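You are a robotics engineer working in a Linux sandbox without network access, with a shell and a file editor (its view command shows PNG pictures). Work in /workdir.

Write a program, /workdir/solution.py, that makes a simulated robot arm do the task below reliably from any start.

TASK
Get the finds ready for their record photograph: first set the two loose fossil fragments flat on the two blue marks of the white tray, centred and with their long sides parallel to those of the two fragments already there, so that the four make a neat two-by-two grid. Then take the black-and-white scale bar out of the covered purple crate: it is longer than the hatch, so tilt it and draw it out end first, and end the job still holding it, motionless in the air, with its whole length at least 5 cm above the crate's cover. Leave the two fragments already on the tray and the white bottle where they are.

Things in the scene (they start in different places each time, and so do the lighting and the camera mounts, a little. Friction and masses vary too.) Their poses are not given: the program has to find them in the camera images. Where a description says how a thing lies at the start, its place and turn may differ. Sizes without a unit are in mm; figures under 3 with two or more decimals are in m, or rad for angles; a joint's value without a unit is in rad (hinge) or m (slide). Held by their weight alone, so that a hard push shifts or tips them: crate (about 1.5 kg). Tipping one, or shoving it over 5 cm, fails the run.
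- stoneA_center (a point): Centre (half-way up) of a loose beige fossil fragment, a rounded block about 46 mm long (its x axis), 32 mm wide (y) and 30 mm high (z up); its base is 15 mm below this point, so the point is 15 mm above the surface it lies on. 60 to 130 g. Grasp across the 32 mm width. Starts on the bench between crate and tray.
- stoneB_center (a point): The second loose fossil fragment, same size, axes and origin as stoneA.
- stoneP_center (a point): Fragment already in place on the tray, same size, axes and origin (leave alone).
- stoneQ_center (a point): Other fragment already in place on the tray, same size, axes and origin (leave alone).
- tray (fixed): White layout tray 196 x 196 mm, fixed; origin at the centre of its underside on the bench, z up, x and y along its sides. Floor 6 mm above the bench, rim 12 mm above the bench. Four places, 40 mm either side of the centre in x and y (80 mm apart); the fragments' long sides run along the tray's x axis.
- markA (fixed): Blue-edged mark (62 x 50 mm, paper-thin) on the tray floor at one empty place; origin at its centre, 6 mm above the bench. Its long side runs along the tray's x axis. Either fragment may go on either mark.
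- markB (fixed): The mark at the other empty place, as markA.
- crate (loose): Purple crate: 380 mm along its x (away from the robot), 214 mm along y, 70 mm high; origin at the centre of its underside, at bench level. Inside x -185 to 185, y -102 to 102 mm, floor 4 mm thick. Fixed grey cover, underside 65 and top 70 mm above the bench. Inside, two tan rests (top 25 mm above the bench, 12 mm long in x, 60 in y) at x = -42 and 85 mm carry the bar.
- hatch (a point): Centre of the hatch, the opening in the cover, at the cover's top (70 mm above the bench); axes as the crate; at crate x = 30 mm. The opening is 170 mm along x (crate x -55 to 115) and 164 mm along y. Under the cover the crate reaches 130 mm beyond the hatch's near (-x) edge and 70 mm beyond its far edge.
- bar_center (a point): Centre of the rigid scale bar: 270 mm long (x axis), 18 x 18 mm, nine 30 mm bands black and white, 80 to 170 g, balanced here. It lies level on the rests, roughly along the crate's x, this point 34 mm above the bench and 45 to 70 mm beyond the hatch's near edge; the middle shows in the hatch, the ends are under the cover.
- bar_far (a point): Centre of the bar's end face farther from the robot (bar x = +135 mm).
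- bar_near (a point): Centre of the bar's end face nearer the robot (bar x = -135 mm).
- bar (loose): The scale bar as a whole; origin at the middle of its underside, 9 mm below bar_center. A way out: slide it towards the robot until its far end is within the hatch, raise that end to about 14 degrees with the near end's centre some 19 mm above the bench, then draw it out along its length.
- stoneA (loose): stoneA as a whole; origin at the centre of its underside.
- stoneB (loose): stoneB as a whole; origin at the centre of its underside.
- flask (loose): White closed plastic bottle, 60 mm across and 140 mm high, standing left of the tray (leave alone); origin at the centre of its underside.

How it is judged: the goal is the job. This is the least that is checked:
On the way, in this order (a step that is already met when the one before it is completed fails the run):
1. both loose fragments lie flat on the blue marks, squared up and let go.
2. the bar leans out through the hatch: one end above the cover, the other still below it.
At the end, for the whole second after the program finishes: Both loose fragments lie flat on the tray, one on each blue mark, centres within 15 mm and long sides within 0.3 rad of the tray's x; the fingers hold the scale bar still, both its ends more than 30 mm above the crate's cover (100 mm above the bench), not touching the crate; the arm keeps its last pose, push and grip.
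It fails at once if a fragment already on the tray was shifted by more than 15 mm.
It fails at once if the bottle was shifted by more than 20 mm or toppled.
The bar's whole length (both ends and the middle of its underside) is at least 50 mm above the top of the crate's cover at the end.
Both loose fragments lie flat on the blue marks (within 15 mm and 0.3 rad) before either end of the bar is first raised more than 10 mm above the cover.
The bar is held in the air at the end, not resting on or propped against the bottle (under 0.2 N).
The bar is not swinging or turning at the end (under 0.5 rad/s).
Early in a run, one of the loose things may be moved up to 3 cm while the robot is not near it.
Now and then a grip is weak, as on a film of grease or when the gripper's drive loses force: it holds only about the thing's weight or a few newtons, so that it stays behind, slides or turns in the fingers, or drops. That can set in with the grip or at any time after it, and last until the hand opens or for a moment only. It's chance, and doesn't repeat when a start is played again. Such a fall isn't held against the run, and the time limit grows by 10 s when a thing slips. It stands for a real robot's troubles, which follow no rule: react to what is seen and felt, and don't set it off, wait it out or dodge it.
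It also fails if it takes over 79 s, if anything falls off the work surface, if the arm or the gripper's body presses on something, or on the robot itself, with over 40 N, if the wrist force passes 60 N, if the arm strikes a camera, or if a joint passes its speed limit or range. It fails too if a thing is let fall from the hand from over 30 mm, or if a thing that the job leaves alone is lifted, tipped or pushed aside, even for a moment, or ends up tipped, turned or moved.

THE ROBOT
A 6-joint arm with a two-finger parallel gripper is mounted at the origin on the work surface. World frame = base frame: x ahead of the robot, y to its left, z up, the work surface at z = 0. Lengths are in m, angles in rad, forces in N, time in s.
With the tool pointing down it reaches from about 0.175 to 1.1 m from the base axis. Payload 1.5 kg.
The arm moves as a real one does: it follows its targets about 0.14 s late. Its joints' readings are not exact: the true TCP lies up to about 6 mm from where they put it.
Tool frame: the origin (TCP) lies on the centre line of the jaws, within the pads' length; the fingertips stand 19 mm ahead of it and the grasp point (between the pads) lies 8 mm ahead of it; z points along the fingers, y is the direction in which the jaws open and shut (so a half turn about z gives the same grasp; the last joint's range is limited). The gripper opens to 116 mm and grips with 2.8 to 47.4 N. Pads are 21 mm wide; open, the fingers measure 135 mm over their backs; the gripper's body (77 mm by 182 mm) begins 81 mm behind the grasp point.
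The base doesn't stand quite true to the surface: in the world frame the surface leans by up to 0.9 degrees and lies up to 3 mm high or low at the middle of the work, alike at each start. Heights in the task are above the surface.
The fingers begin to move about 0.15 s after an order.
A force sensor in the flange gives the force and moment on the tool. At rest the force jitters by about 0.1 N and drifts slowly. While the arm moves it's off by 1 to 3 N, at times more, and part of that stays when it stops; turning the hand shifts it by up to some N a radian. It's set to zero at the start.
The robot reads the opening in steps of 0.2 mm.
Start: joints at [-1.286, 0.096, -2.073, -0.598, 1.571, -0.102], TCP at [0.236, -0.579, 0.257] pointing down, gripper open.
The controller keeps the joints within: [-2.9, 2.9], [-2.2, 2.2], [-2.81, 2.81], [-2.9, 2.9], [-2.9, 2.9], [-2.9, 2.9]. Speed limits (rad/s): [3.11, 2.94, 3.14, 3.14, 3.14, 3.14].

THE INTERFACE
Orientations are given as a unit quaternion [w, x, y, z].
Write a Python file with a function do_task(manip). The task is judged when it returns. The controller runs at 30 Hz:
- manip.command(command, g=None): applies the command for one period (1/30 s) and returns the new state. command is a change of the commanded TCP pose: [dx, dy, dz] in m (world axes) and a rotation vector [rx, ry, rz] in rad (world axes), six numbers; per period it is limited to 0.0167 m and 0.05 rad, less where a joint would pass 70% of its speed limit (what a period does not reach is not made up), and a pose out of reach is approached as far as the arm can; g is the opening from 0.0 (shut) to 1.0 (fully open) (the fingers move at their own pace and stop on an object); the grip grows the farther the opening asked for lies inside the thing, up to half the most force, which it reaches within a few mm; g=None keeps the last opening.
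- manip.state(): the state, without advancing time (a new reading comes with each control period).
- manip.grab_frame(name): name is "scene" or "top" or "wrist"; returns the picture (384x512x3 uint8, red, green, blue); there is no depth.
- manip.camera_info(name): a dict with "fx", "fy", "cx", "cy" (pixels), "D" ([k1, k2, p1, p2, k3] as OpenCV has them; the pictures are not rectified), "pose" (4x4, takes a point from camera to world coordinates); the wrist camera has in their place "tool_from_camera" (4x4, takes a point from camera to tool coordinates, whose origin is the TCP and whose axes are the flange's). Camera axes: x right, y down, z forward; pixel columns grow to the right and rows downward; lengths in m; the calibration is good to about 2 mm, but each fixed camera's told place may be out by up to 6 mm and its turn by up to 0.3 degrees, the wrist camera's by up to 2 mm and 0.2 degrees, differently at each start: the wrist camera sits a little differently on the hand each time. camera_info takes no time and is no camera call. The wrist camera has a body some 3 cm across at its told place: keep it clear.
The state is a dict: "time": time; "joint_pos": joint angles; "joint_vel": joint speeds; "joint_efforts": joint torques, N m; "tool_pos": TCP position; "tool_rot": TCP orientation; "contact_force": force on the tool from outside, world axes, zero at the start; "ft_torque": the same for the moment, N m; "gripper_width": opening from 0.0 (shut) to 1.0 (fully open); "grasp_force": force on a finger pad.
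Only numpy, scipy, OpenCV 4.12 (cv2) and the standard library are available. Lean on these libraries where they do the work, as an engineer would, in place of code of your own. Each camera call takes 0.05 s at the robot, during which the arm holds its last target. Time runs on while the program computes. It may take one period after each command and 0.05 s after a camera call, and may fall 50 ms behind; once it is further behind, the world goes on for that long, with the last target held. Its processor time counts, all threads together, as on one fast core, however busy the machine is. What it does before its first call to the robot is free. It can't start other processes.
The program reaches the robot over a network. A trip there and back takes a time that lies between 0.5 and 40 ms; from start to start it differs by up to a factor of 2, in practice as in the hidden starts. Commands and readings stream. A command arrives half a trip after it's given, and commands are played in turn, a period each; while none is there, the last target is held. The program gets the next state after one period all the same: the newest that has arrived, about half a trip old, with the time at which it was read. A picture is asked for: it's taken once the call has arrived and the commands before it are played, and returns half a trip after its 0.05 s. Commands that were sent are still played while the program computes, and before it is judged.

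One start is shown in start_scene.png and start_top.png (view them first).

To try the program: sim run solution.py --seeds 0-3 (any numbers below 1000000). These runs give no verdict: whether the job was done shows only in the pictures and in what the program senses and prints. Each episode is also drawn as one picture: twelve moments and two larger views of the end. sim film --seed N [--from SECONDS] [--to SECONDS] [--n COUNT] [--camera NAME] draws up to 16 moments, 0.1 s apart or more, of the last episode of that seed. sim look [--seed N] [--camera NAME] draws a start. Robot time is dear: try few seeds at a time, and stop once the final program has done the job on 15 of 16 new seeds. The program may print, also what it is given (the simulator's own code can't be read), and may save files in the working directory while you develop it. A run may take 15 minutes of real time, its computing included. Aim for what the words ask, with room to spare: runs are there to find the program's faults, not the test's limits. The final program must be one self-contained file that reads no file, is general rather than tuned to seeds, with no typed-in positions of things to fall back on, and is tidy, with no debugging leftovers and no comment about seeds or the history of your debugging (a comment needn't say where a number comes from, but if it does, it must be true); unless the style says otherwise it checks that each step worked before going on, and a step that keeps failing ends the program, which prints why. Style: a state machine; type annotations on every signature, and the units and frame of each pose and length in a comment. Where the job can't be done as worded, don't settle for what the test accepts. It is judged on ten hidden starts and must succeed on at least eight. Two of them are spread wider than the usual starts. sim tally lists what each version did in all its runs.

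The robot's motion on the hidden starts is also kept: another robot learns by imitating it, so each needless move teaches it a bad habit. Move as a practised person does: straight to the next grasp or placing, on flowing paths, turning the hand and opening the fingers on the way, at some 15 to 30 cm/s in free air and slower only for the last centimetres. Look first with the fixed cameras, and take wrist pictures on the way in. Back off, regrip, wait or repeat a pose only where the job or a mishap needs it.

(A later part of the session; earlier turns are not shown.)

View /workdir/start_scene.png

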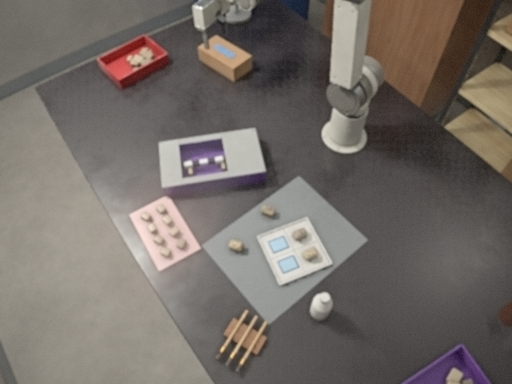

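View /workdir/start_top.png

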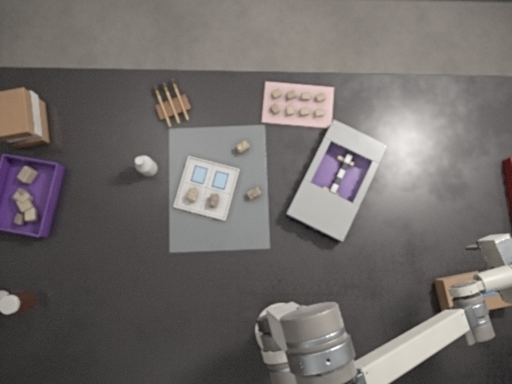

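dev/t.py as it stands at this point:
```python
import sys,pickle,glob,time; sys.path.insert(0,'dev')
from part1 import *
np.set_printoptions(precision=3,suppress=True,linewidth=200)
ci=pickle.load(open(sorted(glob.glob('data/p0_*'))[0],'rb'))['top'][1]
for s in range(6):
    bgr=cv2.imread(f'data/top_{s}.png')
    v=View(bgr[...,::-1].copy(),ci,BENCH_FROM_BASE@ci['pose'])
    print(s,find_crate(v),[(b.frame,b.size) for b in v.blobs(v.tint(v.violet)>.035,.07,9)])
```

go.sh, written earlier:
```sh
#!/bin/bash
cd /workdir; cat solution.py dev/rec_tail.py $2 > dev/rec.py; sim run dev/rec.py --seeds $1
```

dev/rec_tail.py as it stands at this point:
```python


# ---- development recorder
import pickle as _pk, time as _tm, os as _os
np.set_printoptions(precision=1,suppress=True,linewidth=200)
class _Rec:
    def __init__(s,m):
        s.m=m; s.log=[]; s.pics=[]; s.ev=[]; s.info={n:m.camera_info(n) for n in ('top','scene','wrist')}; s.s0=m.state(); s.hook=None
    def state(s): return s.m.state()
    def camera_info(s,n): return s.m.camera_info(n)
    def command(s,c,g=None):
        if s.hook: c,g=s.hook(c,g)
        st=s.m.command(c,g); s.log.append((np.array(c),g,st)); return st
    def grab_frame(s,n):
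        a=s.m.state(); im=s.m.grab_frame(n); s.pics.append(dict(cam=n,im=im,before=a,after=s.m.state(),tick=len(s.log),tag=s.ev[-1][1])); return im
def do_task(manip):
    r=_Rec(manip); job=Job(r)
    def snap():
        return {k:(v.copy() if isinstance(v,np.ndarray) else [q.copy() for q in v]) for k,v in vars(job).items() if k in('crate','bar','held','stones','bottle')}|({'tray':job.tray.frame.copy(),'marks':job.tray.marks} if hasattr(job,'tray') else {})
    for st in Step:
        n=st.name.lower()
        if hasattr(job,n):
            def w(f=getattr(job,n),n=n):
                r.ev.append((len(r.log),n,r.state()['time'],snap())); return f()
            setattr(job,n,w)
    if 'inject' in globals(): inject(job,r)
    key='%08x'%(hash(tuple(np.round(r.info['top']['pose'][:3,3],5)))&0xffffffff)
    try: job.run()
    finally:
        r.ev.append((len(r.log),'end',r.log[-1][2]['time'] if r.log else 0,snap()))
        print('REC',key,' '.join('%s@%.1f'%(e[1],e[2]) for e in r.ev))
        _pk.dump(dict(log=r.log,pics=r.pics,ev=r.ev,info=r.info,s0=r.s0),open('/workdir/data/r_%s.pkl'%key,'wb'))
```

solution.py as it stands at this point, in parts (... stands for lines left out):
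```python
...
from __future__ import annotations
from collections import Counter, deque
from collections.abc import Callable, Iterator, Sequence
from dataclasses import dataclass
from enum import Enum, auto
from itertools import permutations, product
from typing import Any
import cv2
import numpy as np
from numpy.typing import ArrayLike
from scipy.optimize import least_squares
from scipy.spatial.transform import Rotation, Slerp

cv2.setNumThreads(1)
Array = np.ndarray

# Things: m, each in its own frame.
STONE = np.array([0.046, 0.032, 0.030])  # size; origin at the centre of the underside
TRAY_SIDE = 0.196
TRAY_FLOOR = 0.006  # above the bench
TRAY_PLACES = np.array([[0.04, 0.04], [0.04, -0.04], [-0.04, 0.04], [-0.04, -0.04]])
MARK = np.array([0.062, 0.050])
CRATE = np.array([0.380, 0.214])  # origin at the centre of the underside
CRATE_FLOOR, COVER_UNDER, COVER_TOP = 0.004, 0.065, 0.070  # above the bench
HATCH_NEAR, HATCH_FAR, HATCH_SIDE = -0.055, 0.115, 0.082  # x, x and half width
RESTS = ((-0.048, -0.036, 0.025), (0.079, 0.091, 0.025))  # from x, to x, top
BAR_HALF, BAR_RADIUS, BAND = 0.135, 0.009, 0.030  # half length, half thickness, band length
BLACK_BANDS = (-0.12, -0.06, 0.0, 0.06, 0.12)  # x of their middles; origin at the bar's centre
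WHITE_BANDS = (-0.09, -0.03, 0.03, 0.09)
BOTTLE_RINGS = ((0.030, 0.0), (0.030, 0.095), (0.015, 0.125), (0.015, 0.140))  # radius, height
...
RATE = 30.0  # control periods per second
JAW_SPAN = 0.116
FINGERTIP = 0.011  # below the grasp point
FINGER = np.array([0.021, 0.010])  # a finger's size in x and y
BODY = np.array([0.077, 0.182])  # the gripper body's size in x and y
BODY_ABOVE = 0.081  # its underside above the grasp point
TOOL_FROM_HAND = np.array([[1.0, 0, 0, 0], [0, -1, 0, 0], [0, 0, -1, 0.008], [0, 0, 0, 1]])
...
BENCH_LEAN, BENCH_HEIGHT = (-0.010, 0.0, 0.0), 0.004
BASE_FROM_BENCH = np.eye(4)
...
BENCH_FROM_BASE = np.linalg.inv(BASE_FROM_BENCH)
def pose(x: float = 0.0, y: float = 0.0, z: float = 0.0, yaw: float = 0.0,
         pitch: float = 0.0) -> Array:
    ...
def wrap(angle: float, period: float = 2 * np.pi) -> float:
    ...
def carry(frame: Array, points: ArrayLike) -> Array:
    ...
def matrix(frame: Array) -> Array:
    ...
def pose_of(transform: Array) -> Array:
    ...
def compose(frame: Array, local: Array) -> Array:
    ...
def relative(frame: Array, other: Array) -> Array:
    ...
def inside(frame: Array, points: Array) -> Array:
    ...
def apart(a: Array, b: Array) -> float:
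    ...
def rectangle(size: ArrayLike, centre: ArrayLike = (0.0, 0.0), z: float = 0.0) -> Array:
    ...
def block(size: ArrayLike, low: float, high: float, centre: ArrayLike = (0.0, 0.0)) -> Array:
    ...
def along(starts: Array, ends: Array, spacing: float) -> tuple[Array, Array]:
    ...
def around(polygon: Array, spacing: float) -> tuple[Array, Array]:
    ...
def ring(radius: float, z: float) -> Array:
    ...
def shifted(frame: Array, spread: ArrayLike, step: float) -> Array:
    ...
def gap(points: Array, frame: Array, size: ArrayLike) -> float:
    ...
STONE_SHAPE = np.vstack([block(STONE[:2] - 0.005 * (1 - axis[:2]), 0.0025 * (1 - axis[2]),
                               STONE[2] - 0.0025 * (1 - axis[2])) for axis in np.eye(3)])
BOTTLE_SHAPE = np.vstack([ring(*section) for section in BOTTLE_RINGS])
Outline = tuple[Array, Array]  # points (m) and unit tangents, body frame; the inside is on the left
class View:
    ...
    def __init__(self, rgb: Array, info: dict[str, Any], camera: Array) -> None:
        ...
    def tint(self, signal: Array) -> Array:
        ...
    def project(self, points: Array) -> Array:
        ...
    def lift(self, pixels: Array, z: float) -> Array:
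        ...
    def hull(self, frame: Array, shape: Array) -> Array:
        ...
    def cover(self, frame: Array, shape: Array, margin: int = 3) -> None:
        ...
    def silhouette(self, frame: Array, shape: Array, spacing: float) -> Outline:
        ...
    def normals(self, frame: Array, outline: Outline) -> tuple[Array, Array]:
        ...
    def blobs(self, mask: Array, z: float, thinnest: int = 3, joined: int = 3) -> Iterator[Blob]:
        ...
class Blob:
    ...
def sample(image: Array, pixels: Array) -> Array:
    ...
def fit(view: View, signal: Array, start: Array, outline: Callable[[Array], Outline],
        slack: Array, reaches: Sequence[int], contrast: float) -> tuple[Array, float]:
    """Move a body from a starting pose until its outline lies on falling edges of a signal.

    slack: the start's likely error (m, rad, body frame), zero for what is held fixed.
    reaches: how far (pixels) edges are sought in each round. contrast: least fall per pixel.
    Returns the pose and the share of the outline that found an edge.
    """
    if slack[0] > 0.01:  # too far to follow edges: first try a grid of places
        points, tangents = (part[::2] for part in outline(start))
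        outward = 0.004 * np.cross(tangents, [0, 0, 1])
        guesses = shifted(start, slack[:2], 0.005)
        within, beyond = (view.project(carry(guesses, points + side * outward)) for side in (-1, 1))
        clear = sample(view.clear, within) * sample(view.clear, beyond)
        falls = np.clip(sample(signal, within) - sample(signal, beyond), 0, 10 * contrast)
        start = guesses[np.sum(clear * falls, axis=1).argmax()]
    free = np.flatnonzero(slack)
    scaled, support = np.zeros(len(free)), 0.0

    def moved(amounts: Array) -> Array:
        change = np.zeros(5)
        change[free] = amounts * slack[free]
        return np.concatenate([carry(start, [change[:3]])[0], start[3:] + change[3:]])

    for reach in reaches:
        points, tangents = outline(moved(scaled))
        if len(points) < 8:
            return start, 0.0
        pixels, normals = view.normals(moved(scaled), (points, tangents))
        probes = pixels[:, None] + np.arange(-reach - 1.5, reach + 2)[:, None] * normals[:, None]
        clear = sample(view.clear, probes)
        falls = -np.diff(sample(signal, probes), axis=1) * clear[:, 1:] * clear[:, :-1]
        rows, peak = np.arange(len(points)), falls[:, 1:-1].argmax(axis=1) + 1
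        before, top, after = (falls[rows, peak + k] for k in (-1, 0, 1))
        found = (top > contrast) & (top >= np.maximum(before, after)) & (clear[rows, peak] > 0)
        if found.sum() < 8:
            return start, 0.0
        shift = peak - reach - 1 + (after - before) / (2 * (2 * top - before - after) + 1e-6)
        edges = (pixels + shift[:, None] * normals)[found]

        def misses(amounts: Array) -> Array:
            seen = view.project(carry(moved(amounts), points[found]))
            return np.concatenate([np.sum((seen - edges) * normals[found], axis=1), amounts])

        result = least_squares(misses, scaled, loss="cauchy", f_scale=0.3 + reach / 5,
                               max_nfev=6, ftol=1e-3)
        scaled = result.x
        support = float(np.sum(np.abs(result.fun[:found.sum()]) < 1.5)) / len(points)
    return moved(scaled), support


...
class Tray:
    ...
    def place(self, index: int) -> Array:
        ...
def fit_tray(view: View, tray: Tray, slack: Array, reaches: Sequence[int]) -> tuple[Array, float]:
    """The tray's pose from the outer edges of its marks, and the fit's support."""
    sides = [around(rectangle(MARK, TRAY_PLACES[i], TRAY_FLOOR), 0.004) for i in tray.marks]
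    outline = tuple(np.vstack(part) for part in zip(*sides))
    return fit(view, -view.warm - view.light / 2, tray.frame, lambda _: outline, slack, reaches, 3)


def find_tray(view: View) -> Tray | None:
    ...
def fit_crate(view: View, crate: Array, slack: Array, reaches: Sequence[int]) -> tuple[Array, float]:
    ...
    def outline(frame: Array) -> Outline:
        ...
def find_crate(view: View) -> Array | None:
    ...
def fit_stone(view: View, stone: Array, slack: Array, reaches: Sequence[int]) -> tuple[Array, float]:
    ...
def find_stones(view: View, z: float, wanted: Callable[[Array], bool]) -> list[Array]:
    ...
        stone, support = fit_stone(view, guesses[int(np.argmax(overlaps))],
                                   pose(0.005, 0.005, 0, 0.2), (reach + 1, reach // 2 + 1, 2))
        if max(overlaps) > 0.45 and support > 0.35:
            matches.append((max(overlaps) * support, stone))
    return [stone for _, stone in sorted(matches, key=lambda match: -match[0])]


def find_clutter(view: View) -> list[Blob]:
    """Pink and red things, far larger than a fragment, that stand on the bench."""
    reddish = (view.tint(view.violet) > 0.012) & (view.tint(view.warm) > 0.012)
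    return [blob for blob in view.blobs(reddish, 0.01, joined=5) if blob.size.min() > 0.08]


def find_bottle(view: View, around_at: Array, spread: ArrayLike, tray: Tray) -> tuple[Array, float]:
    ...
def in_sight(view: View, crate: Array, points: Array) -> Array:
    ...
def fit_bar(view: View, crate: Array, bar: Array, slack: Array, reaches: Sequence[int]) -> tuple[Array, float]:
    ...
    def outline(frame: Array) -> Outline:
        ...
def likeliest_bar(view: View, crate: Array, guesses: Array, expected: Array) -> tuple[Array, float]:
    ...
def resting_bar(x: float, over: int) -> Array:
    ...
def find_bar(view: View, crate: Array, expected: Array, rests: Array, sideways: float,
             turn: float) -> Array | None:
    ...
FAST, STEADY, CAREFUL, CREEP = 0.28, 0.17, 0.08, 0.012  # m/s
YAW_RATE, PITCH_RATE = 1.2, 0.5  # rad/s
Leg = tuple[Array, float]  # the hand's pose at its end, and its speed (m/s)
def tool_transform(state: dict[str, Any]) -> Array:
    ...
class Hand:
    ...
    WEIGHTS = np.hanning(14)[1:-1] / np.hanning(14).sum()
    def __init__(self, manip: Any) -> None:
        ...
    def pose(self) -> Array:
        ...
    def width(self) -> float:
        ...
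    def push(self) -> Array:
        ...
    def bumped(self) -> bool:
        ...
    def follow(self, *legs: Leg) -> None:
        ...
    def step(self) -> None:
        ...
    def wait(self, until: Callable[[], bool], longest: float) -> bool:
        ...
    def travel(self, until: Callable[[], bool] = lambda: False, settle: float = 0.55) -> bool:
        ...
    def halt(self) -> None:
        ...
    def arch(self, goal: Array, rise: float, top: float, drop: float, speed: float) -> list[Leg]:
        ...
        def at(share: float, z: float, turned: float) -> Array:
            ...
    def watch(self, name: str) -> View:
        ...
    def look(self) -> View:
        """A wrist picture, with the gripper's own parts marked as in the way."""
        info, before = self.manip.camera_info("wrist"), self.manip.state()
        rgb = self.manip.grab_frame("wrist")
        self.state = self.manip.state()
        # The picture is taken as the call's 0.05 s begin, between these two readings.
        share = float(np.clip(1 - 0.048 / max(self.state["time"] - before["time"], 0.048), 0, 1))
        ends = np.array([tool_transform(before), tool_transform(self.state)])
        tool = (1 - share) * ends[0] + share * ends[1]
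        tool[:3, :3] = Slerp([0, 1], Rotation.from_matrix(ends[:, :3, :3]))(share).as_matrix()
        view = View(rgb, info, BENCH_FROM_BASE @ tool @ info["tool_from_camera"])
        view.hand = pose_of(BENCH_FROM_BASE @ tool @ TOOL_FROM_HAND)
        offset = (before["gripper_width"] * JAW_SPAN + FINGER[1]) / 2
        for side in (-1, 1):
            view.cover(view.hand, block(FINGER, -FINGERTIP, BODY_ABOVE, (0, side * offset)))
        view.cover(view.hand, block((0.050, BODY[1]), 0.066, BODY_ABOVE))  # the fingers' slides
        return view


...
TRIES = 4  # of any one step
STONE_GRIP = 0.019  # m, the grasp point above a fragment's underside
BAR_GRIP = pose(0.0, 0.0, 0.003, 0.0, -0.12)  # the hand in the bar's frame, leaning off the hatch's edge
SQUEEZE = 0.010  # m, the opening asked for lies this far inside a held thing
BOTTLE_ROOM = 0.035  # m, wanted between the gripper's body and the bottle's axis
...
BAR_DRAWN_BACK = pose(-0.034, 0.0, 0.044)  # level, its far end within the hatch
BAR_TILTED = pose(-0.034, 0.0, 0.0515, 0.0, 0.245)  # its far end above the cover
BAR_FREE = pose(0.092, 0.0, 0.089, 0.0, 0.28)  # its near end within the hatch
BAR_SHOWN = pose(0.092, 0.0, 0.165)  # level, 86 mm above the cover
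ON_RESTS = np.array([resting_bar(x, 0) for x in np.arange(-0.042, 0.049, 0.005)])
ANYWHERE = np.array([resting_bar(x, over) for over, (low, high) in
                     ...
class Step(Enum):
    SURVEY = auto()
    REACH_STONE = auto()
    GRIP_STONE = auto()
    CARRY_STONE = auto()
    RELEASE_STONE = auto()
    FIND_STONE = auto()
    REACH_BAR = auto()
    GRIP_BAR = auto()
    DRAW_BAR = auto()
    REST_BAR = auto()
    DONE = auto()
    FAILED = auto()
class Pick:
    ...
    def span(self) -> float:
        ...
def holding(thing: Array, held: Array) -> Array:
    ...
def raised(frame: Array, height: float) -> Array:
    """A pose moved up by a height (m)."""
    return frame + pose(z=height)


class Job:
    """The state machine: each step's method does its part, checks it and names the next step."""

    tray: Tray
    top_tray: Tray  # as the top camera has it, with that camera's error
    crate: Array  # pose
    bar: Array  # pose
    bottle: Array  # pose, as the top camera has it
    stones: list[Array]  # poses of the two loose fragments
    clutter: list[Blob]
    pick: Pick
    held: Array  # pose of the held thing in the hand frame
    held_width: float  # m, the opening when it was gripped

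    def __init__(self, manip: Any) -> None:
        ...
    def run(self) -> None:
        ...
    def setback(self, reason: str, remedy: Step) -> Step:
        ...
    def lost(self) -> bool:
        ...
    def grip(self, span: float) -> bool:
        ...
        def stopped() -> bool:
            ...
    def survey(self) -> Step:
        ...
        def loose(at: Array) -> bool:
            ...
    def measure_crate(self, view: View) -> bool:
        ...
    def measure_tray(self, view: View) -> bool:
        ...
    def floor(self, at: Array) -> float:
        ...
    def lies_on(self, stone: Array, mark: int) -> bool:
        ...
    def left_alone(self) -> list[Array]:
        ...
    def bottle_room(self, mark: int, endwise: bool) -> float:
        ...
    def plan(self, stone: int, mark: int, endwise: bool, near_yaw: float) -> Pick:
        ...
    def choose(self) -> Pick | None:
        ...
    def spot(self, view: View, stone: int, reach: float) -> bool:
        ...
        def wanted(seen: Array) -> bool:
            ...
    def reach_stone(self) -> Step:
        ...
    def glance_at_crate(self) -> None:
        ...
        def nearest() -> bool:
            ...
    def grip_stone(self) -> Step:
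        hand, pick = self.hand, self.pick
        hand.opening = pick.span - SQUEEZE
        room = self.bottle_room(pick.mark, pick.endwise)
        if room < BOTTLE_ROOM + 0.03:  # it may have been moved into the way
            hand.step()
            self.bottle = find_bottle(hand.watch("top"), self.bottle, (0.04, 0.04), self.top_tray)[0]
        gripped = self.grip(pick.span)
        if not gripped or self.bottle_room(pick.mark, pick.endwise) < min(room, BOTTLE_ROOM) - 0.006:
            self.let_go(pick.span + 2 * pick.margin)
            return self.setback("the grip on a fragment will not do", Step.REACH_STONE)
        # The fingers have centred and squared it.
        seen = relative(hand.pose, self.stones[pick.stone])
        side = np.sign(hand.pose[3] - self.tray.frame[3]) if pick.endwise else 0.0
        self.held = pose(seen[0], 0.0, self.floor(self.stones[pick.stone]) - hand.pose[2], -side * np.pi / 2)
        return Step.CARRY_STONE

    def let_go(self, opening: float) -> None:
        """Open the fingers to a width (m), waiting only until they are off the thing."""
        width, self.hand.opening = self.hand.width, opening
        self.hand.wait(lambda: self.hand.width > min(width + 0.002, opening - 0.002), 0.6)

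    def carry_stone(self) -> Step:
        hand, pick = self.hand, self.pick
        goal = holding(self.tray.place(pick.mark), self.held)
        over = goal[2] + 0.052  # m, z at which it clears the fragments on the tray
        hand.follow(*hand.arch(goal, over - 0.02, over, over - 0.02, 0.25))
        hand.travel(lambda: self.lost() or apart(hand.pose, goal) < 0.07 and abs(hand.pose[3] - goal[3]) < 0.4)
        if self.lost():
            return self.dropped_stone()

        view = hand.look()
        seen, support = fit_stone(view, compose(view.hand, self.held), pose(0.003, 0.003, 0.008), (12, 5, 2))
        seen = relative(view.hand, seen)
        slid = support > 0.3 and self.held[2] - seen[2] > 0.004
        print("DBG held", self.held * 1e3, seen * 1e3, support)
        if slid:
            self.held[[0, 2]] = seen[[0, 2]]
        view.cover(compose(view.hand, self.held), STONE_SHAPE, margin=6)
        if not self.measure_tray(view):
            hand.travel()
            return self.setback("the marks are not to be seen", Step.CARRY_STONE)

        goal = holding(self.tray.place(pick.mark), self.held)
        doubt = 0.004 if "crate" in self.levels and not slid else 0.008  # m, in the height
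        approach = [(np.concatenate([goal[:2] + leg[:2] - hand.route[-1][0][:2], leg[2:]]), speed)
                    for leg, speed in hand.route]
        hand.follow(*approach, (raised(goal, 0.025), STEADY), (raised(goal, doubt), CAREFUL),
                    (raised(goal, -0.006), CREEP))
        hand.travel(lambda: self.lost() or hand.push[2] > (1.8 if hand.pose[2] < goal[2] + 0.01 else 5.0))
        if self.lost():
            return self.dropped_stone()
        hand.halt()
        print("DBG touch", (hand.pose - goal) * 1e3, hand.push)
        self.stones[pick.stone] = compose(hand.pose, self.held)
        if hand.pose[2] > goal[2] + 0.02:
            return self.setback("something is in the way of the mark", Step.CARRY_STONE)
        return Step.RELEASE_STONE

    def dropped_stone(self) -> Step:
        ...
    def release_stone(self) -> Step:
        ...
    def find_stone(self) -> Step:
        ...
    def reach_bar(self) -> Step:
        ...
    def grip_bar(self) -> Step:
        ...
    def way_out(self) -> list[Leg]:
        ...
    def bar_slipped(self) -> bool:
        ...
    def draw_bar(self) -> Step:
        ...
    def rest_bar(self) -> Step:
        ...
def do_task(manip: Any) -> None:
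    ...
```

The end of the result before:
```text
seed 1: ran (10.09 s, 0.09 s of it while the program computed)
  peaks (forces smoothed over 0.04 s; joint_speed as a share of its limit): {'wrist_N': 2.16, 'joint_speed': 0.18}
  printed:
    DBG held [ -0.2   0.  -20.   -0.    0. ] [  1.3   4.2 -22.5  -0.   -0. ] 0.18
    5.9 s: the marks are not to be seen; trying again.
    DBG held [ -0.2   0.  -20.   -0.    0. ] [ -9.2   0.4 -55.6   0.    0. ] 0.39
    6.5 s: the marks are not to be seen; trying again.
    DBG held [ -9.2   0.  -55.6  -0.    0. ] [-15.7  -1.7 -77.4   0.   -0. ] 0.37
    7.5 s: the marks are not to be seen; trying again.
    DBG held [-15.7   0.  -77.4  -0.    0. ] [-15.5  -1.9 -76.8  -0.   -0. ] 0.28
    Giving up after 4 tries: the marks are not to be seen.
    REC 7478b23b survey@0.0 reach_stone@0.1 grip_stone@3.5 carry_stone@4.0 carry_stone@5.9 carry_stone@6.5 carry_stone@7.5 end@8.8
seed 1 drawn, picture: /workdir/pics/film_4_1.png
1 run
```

```bash
cd /workdir; cat > dev/lib.py <<'E'
import sys,pickle,glob,time; sys.path.insert(0,'/workdir')
from solution import *
np.set_printoptions(precision=1,suppress=True,linewidth=200)
def load(k): return pickle.load(open('/workdir/data/r_%s.pkl'%k,'rb'))
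class Fake:
    def __init__(s,d,p): s.d=d;s.p=p;s.cur=p['before']
    def state(s): return s.cur
    def camera_info(s,n): return s.d['info'][n]
    def grab_frame(s,n): s.cur=s.p['after']; return s.p['im']
def view(d,p):
    h=Hand(Fake(d,p)); return h.look() if p['cam']=='wrist' else h.watch(p['cam'])
def after(d,p): return [e for e in d['ev'] if e[0]>p['tick'] or e[1]=='end'][0][3]
def before(d,p): return [e for e in d['ev'] if e[0]<=p['tick']][-1][3]
def canvas(d,p,v,K=1):
    return cv2.resize((cv2.undistort(p['im'],v.lens,d['info'][p['cam']]['D'])[...,::-1]*(.7+.3*v.clear[...,None])).astype('u1'),None,fx=K,fy=K,interpolation=cv2.INTER_CUBIC)
def draw(im,v,f,shape,c,K=1):
    if np.abs(v.hull(f,shape)).max()<3000: cv2.polylines(im,[np.int32((v.hull(f,shape)+.5)*K*16-8)],True,c,1,cv2.LINE_AA,4)
def grid(ims,n,out='/workdir/m.png'):
    ims=list(ims)
    while len(ims)%n: ims.append(ims[0]*0)
    cv2.imwrite(out,np.vstack([np.hstack(ims[i:i+n]) for i in range(0,len(ims),n)]))
E
cat > dev/view.py <<'E'
from lib import *
ims=[]
for k in sys.argv[1:]:
  d=load(k)
  for p in d['pics']:
    v=view(d,p); im=canvas(d,p,v); a=after(d,p)
    if 'tray' in a:
        for i in a['marks']: draw(im,v,Tray(a['tray'],a['marks']).place(i),rectangle(MARK),(0,0,255))
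        draw(im,v,a['crate'],rectangle((.17,.164),(.03,0),.065),(0,255,0))
    if p['tag']=='carry_stone': draw(im,v,compose(v.hand,a['held']),STONE_SHAPE,(0,255,255))
    elif p['tag'] in('draw_bar','rest_bar'): draw(im,v,compose(v.hand,a['held']),rectangle((.21,.018),z=.009),(0,255,255))
    elif 'bar' in a:
        for s in a['stones']: draw(im,v,s,STONE_SHAPE,(0,255,0))
        draw(im,v,a['bar'],rectangle((.27,.018),z=.009),(0,0,255))
    cv2.putText(im,'%s %.1f'%(p['tag'],p['before']['time']),(5,20),0,.6,(0,255,255)); ims.append(im)
grid(ims,4)
E
python3 dev/view.py 7478b23b
```

View /workdir/m.png

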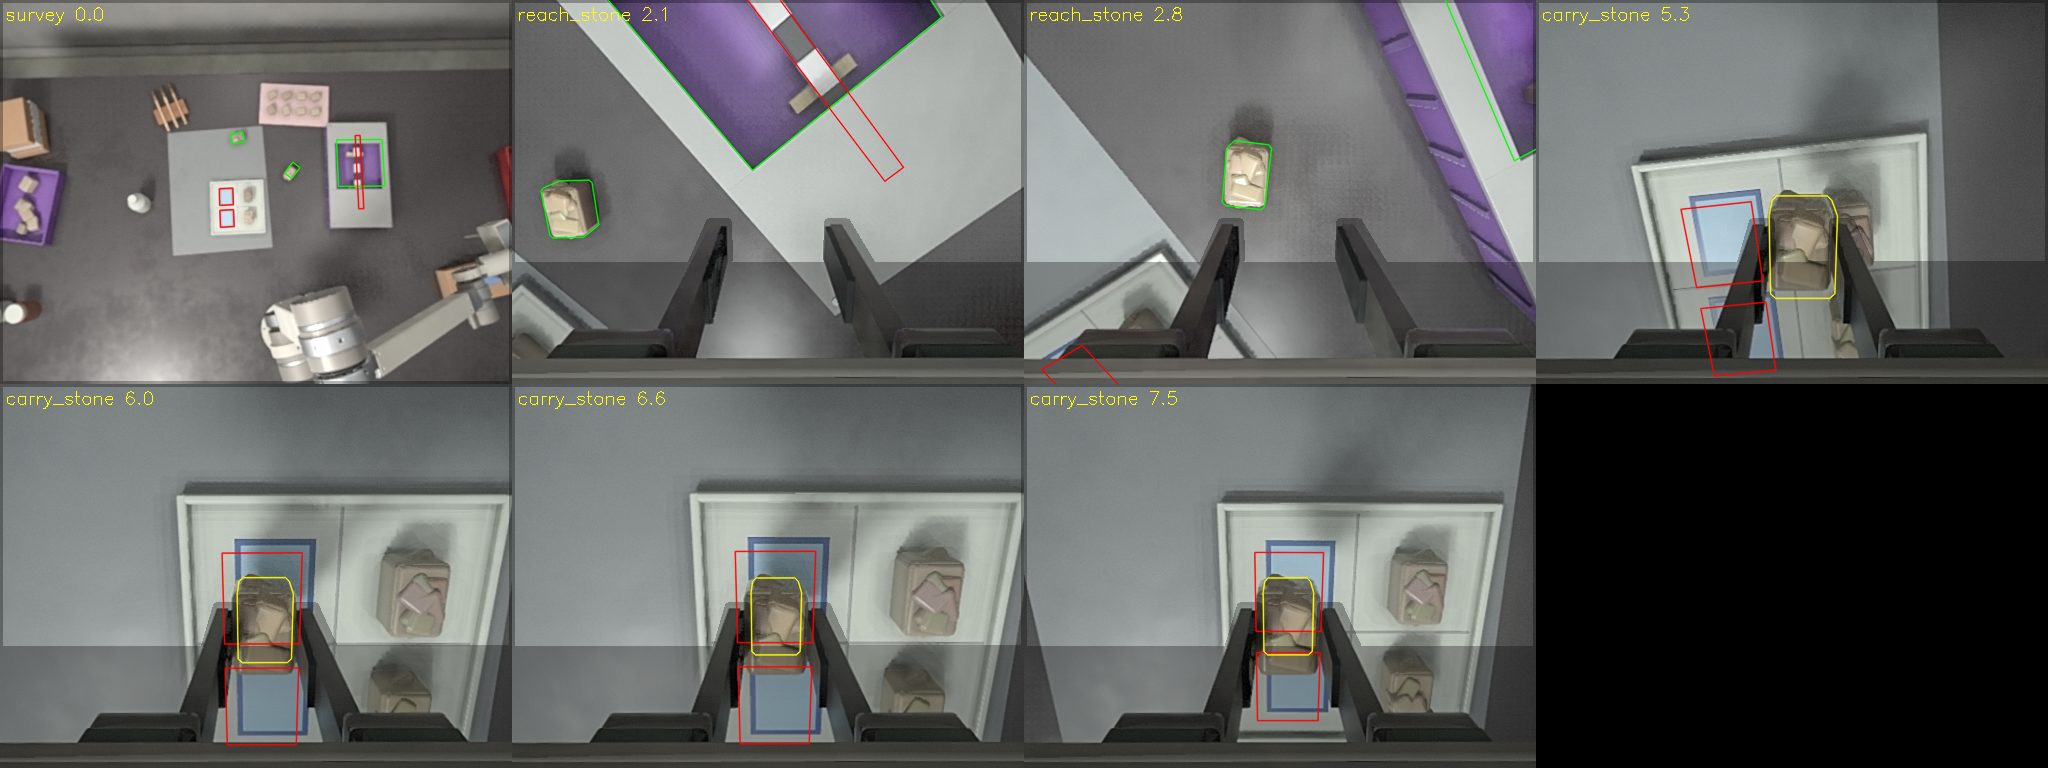

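```bash
cd /workdir; cat > dev/ed.py <<'E'
s=open('/workdir/solution.py').read()
def rep(a,b):
    global s
    assert s.count(a)==1,(s.count(a),a); s=s.replace(a,b)
def between(a,b,new):
    global s
    assert s.count(a)==1,(s.count(a),a)
    i=s.index(a); j=s.index(b,i); s=s[:i]+new+s[j:]
def save(): open('/workdir/solution.py','w').write(s)
E
cat > /tmp/e.py <<'E'
exec(open('/workdir/dev/ed.py').read())
rep("block((0.050, BODY[1]), 0.066, BODY_ABOVE))  # the fingers' slides","block((0.024, 2 * BODY[1]), BODY_ABOVE, BODY_ABOVE))  # the fingers' slides")
rep('''        support = float(np.sum(np.abs(result.fun[:found.sum()]) < 1.5)) / len(points)
''','''        shown = max(np.sum(clear[:, reach + 1] > 0), len(points) / 3)
        support = float(np.sum(np.abs(result.fun[:found.sum()]) < 1.5) / shown)
''')
rep("Returns the pose and the share of the outline that found an edge.","Returns the pose and its support: the share of the visible outline that lies on an edge.")
rep("TRAY_FLOOR = 0.006  # above the bench","TRAY_FLOOR, TRAY_RIM = 0.006, 0.012  # above the bench")
between('''    """The tray's pose from the outer edges of its marks''','''    outline = tuple(''','''    """The tray's pose from the outer edges of its marks and rim, and the fit's support."""
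    sides = [around(rectangle(MARK, TRAY_PLACES[i], TRAY_FLOOR), 0.004) for i in tray.marks]
    # The signal is low on white, so the rim runs clockwise. An outer wall in view blurs its edge.
    points, tangents = around(rectangle((TRAY_SIDE,) * 2, z=TRAY_RIM)[::-1], 0.012)
    sharp = np.cross(tangents, inside(tray.frame, view.eye) - points)[:, 2] < 0
    sides.append((points[sharp], tangents[sharp]))
''')
rep('''def find_clutter(''','''def sag(gripped: View, now: View, held: Array) -> float:
    """How far (m) a held fragment has slid down the fingers between two wrist pictures.

    held: its pose in the hand frame when gripped. A changed look counts as the longest slide.
    """
    top = carry(compose(gripped.hand, held), rectangle(0.7 * STONE, z=STONE[2]))
    u, v, wide, high = cv2.boundingRect(gripped.project(top).astype(np.float32))
    before, after = (np.log(view.light + 10) for view in (gripped, now))
    before, after = (np.abs(image - cv2.blur(image, (7, 7))) for image in (before, after))
    scores = cv2.matchTemplate(after[v - 20:v + high + 20, u - 4:u + wide + 4],
                               before[v:v + high, u:u + wide], cv2.TM_CCOEFF_NORMED)
    _, best, _, (_, row) = cv2.minMaxLoc(scores)
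    pixels_per_m = abs(gripped.project(top[0])[1] - gripped.project(top[0] - [0, 0, 0.01])[1]) / 0.01
    print("DBG sag", best, row - 20, pixels_per_m)
    return min(0.02, abs(row - 20) / pixels_per_m) if best > 0.25 else 0.02


def find_clutter(''')
rep('''        return Step.CARRY_STONE

    def let_go''','''        self.gripped = hand.look()
        return Step.CARRY_STONE

    def let_go''')
rep('''    held_width: float  # m, the opening when it was gripped
''','''    held_width: float  # m, the opening when it was gripped
    gripped: View  # the wrist picture taken then
''')
between('''        seen, support = fit_stone(view, compose(view.hand, self.held)''','''        view.cover(compose''','''        slid = sag(self.gripped, view, self.held)
''')
rep('''doubt = 0.004 if "crate" in self.levels and not slid else 0.008  # m, in the height''','''doubt = (0.004 if "crate" in self.levels else 0.008) + slid  # m, in the height''')
rep("(raised(goal, 0.025), STEADY), (raised(goal, doubt)","(raised(goal, max(0.025, doubt)), STEADY), (raised(goal, doubt)")
rep("goal[2] + 0.01 else","goal[2] + doubt + 0.004 else")
rep("if hand.pose[2] > goal[2] + 0.02:","if hand.pose[2] > goal[2] + 0.025:")
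save()
E
python3 /tmp/e.py; cat > dev/t.py <<'E'
from lib import *
d=load('7478b23b')
for p in d['pics'][3:]:
    v=view(d,p); b=before(d,p); v.cover(compose(v.hand,pose(0,0,-.02)),STONE_SHAPE,6); t=time.process_time()
    f,s=fit_tray(v,Tray(b['tray'],b['marks']),pose(.025,.025,.006,.05),(10,4,2)); print(f*1e3,s,time.process_time()-t, b['crate']*1e3)
E
python3 dev/t.py;  dev/go.sh 1
```

```text
[431.8 173.    0.5  22.8   0. ] 0.9605263157894737 0.009464009999999967 [ 534.9 -263.2    3.7  -11.2    0. ]
[431.8 172.5   0.1  21.9   0. ] 0.9827586206896551 0.009101330000000019 [ 534.9 -263.2    3.7  -11.2    0. ]
[431.9 172.5  -0.   21.7   0. ] 1.0 0.00856382 [ 534.9 -263.2    3.7  -11.2    0. ]
[431.7 172.5   0.3  20.5   0. ] 1.0 0.008717480000000055 [ 534.9 -263.2    3.7  -11.2    0. ]
seed 1: ran (21.02 s, 0.08 s of it while the program computed)
  peaks (forces smoothed over 0.04 s; joint_speed as a share of its limit): {'wrist_N': 12.83, 'joint_speed': 0.36}
  printed:
    DBG sag 0.826542854309082 0 739.0347814578377
    DBG touch [-0.4  0.3  2.2  1.4  2. ] [-2.4 -0.3  6.2]
    DBG placed [ 1.9  2.   0.  16.3  0. ]
    DBG sag 0.546504020690918 0 737.3901590747039
    DBG touch [ 0.7 -0.3 -0.3 -0.1  3. ] [-3.9 -0.6 11.6]
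    DBG placed [ 4.2  1.5  0.  55.   0. ]
    DBG bar [-2.3 -1.8 32.7 -8.6 -4.4] [ 532.4 -267.3    4.1  -13.5    0. ] {'crate': np.float64(0.004085492080124467), 'tray': np.float64(0.00034391002045258115)}
    DBG inhand [ 0.2  1.5 -0.2 -2.4 18.2] 1.0
    DBG inhand [ 0.1  1.4  0.2 -1.8  6.3] 0.9649122807017544
    DBG inhand [ 0.   1.5  0.2 -3.6  5.9] 0.9298245614035088
    REC 7478b23b survey@0.0 reach_stone@0.1 grip_stone@3.5 carry_stone@4.0 release_stone@6.3 reach_stone@6.8 grip_stone@9.2 carry_stone@9.6 release_stone@12.3 reach_stone@12.8 reach_bar@12.8 grip_bar@15.9 draw_bar@16.3 end@19.7
seed 1 drawn, picture: /workdir/pics/film_5_1.png
1 run
```

View /workdir/pics/film_5_1.png

```bash
cd /workdir; python3 dev/view.py 7478b23b
```

View /workdir/m.png

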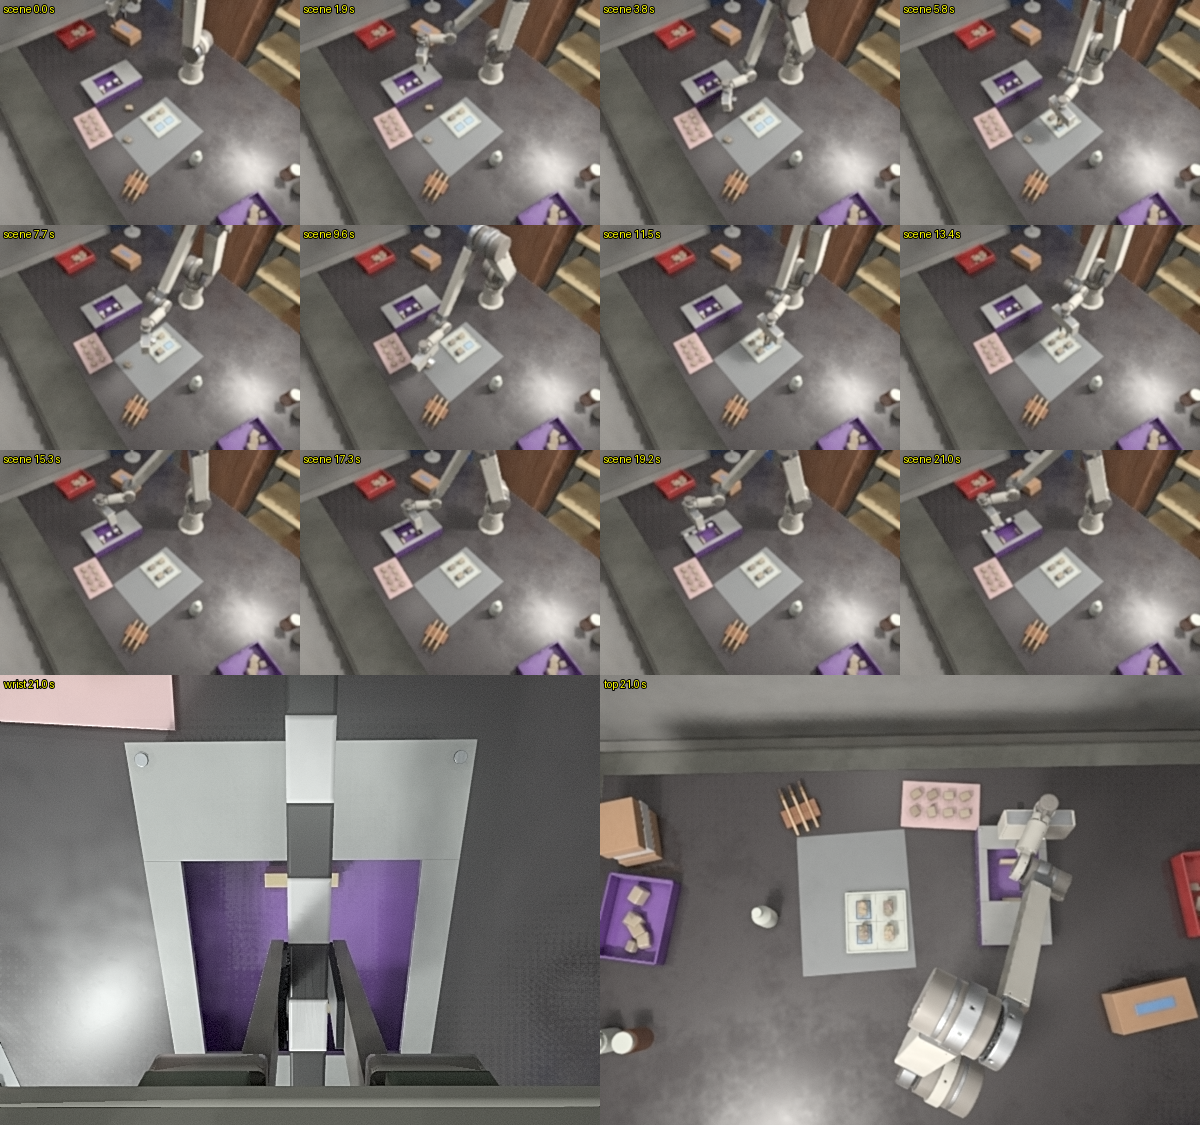

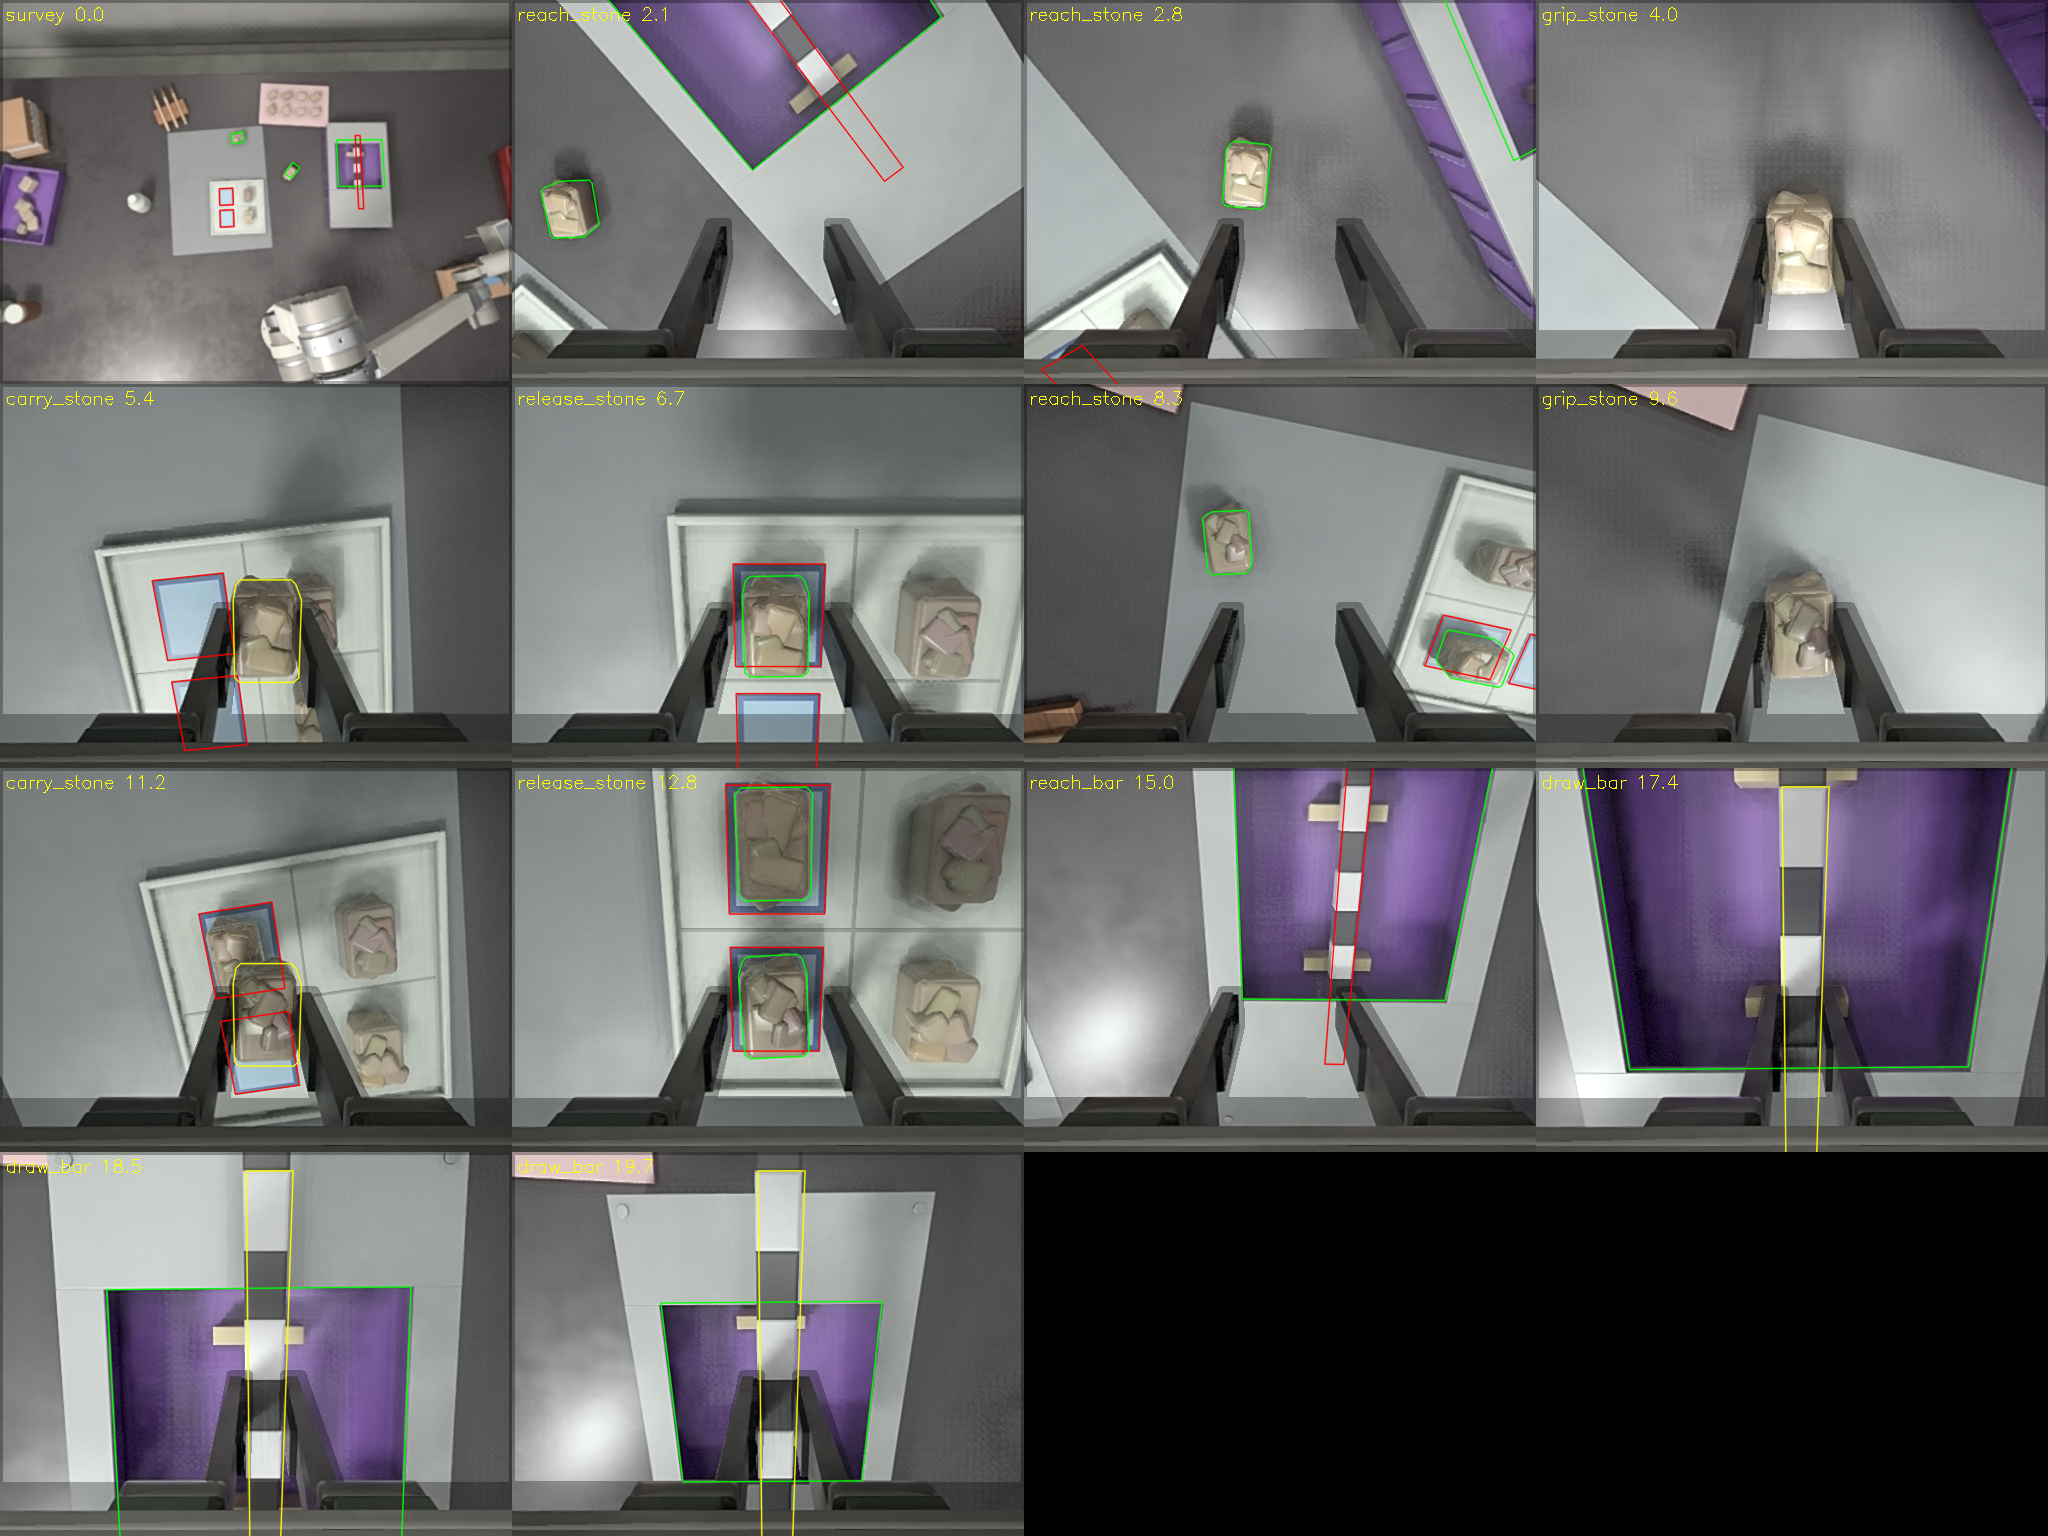

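```bash
cd /workdir; dev/go.sh 0; dev/go.sh 11; dev/go.sh 45; dev/go.sh 36
```

```text
seed 0: ran (22.87 s, 0.09 s of it while the program computed)
  peaks (forces smoothed over 0.04 s; joint_speed as a share of its limit): {'wrist_N': 6.44, 'joint_speed': 0.33}
  printed:
    DBG sag 0.5571984648704529 0 984.0644538591391
    DBG touch [ 0.3 -1.1  2.  -1.   1.3] [-1.1 -0.7  5.5]
    DBG placed [    1.5    -0.2     0.  -3135.7     0. ]
    DBG sag 0.666627824306488 0 982.6909336132815
    DBG touch [ 0.7 -0.6  1.4 -0.8  2.4] [-1.6 -3.7  8.4]
    DBG placed [    0.4     1.5     0.  -3048.3     0. ]
    DBG bar [ 10.4   4.3  32.9  12.  -22.3] [ 452.1 -321.     2.  -385.5    0. ] {'crate': np.float64(0.002001397986319124), 'tray': np.float64(0.0007844933229761489)}
    DBG inhand [-0.3 -0.4  1.9  5.  39.2] 1.0
    DBG inhand [-0.3 -0.4  2.   5.3 34.6] 0.9830508474576272
    DBG inhand [-0.3 -0.5  1.9  5.8 35.8] 0.9322033898305084
    REC c63bb72d survey@0.0 reach_stone@0.1 grip_stone@3.6 carry_stone@4.1 release_stone@7.2 reach_stone@7.6 grip_stone@9.8 carry_stone@10.3 release_stone@13.0 reach_stone@13.5 reach_bar@13.5 grip_bar@17.6 draw_bar@18.0 end@21.5
seed 0 drawn, picture: /workdir/pics/film_6_0.png
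1 run
seed 11: ran (21.12 s, 0.07 s of it while the program computed)
  peaks (forces smoothed over 0.04 s; joint_speed as a share of its limit): {'wrist_N': 7.42, 'joint_speed': 0.38}
  printed:
    DBG sag 0.8349590301513672 0 737.2607117830739
    DBG touch [-0.2 -0.4 -5.3  0.3  1.3] [-0.3  0.1  0.2]
    DBG placed [-0.4 -0.9  0.  -4.3  0. ]
    DBG sag 0.6206303834915161 0 731.8742515789012
    DBG touch [ 0.4 -0.2  0.4  0.4  2.7] [-3.8 -0.9 10. ]
    DBG placed [ 2.1 -0.7  0.  -6.2  0. ]
    DBG bar [ -6.1   6.2  33.7 -25.6   5.1] [ 520.7 -228.2    0.1  150.6    0. ] {'crate': np.float64(6.168278961350996e-05), 'tray': np.float64(-0.00023139776450479058)}
    DBG inhand [ 1.1 -0.6  1.5  5.5 11.4] 1.0
    DBG inhand [ 1.  -0.5  2.   4.5 -3.4] 1.0
    DBG inhand [ 0.8 -0.5  2.1  3.3 -4.3] 0.9649122807017544
    REC e100c000 survey@0.0 reach_stone@0.1 grip_stone@3.5 carry_stone@4.0 release_stone@7.2 reach_stone@7.8 grip_stone@9.9 carry_stone@10.4 release_stone@12.9 reach_stone@13.4 reach_bar@13.4 grip_bar@16.0 draw_bar@16.5 end@19.8
seed 11 drawn, picture: /workdir/pics/film_7_11.png
1 run
seed 45: ran (23.52 s, 0.07 s of it while the program computed)
  peaks (forces smoothed over 0.04 s; joint_speed as a share of its limit): {'wrist_N': 6.13, 'joint_speed': 0.31}
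  printed:
    DBG sag 0.4703529179096222 0 735.7919972024092
    DBG touch [ 0.6 -0.9  2.5 -0.9  2.1] [-0.5 -0.9  3.9]
    DBG placed [ 0.9 -1.1  0.   3.7  0. ]
    DBG sag 0.8864036202430725 0 684.0720616601857
    DBG touch [ 0.8 -0.5  0.1 -0.9  2.9] [-1.3 -0.7  6.6]
    DBG placed [ -0.1  -0.3   0.  -21.1   0. ]
    DBG bar [  4.1   2.9  33.9   8.7 -11.4] [ 494.5 -305.5    1.8 -112.4    0. ] {'crate': np.float64(0.0018329374012951856), 'tray': np.float64(0.00013049469244819903)}
    DBG inhand [ 0.4  0.2 -0.1 -0.  33.1] 1.0
    DBG inhand [ 0.2  0.1  0.3  0.3 17.2] 1.0
    DBG inhand [ 0.1  0.   0.3  0.9 18. ] 0.9666666666666667
    REC 6df487a2 survey@0.0 reach_stone@0.1 grip_stone@3.6 carry_stone@4.1 release_stone@7.1 reach_stone@7.6 grip_stone@10.1 carry_stone@10.5 release_stone@13.9 reach_stone@14.4 reach_bar@14.4 grip_bar@18.3 draw_bar@18.7 end@22.2
seed 45 drawn, picture: /workdir/pics/film_8_45.png
1 run
seed 36: ran (42.84 s, 1.56 s of it while the program computed)
  peaks (forces smoothed over 0.04 s; joint_speed as a share of its limit): {'wrist_N': 16.69, 'joint_speed': 0.24}
  printed:
    DBG sag 0.514491081237793 0 739.9487410647794
    DBG touch [ 0.3 -0.5 -0.8 -0.3  2.1] [-1.7 -1.   7.3]
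    DBG placed [ 0.4 -0.9  0.  46.7  0. ]
    DBG sag 0.6016737818717957 0 741.6215128649213
    DBG touch [ 0.8 -0.6  0.9 -0.4  3.1] [-1.6 -0.6  5.9]
    DBG placed [ 1.1 -1.3  0.  -6.3  0. ]
    DBG bar [  7.4   0.3  32.1  31.9 -11.6] [ 523.  -125.     2.4  327.3    0. ] {'crate': np.float64(0.002412734766081347), 'tray': np.float64(-0.0004687200296783294)}
    DBG inhand [   1.2   -6.2   16.1  107.2 -120.4] 0.4
    17.4 s: the bar moved in the fingers; trying again.
    DBG bar [-12.9  -4.2  35.2  37.8  18.3] [ 523.  -124.6    2.2  327.4    0. ] {'crate': np.float64(0.002238879713673054), 'tray': np.float64(-0.0004687200296783294)}
    DBG inhand [  4.7  -0.7 -13.3   0.  -35.5] 0.9629629629629629
    22.8 s: the bar moved in the fingers; trying again.
    DBG bar [-31.7  -6.5  35.9  34.6  51.3] [ 523.  -124.6    2.2  326.8    0. ] {'crate': np.float64(0.002209789176941457), 'tray': np.float64(-0.0004687200296783294)}
    DBG inhand [ -2.1  -0.6  -3.9  -0.4 -31.6] 0.9454545454545454
    27.3 s: the bar caught on the crate; trying again.
    DBG bar [-32.1  -8.8  39.4  32.3  80.2] [ 522.9 -124.6    2.1  326.3    0. ] {'crate': np.float64(0.0020908345111781894), 'tray': np.float64(-0.0004687200296783294)}
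    DBG inhand [ -4.2  -0.6  -7.3  -0.6 -59.4] 0.9122807017543859
    32.0 s: the bar caught on the crate; trying again.
    DBG bar [-36.4 -11.6  35.7  30.4  52.4] [ 523.1 -124.6    2.2  326.9    0. ] {'crate': np.float64(0.0022160060538525136), 'tray': np.float64(-0.0004687200296783294)}
    DBG inhand [ -2.1  -0.8  -3.5   2.1 -30.2] 0.9090909090909091
    36.2 s: the bar caught on the crate; trying again.
    DBG bar [-39.8 -14.1  34.3  25.9  33.6] [ 522.9 -124.6    2.4  326.8    0. ] {'crate': np.float64(0.0023973359375609954), 'tray': np.float64(-0.0004687200296783294)}
    DBG inhand [ -1.3  -0.7  -2.3   0.8 -16.2] 0.9811320754716981
    Giving up after 4 tries: the bar caught on the crate.
    REC 2bc8ddf2 survey@0.0 reach_stone@0.2 grip_stone@3.9 carry_stone@4.4 release_stone@6.7 reach_stone@7.2 grip_stone@9.4 carry_stone@9.9 release_stone@12.3 reach_stone@12.8 reach_bar@12.8 grip_bar@15.6 draw_bar@16.1 rest_bar@17.4 reach_bar@18.2 grip_bar@21.4 draw_bar@21.9 rest_bar@22.8 reach_bar@23.2 grip_bar@26.5 draw_bar@27.0 rest_bar@27.3 reach_bar@27.9 grip_bar@31.2 draw_bar@31.6 rest_bar@32.0 reach_bar@32.2 grip_bar@35.5 draw_bar@35.9 rest_bar@36.2 reach_bar@36.8 grip_bar@40.2 draw_bar@40.7 end@41.5
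seed 36 drawn, picture: /workdir/pics/film_9_36.png
1 run
```

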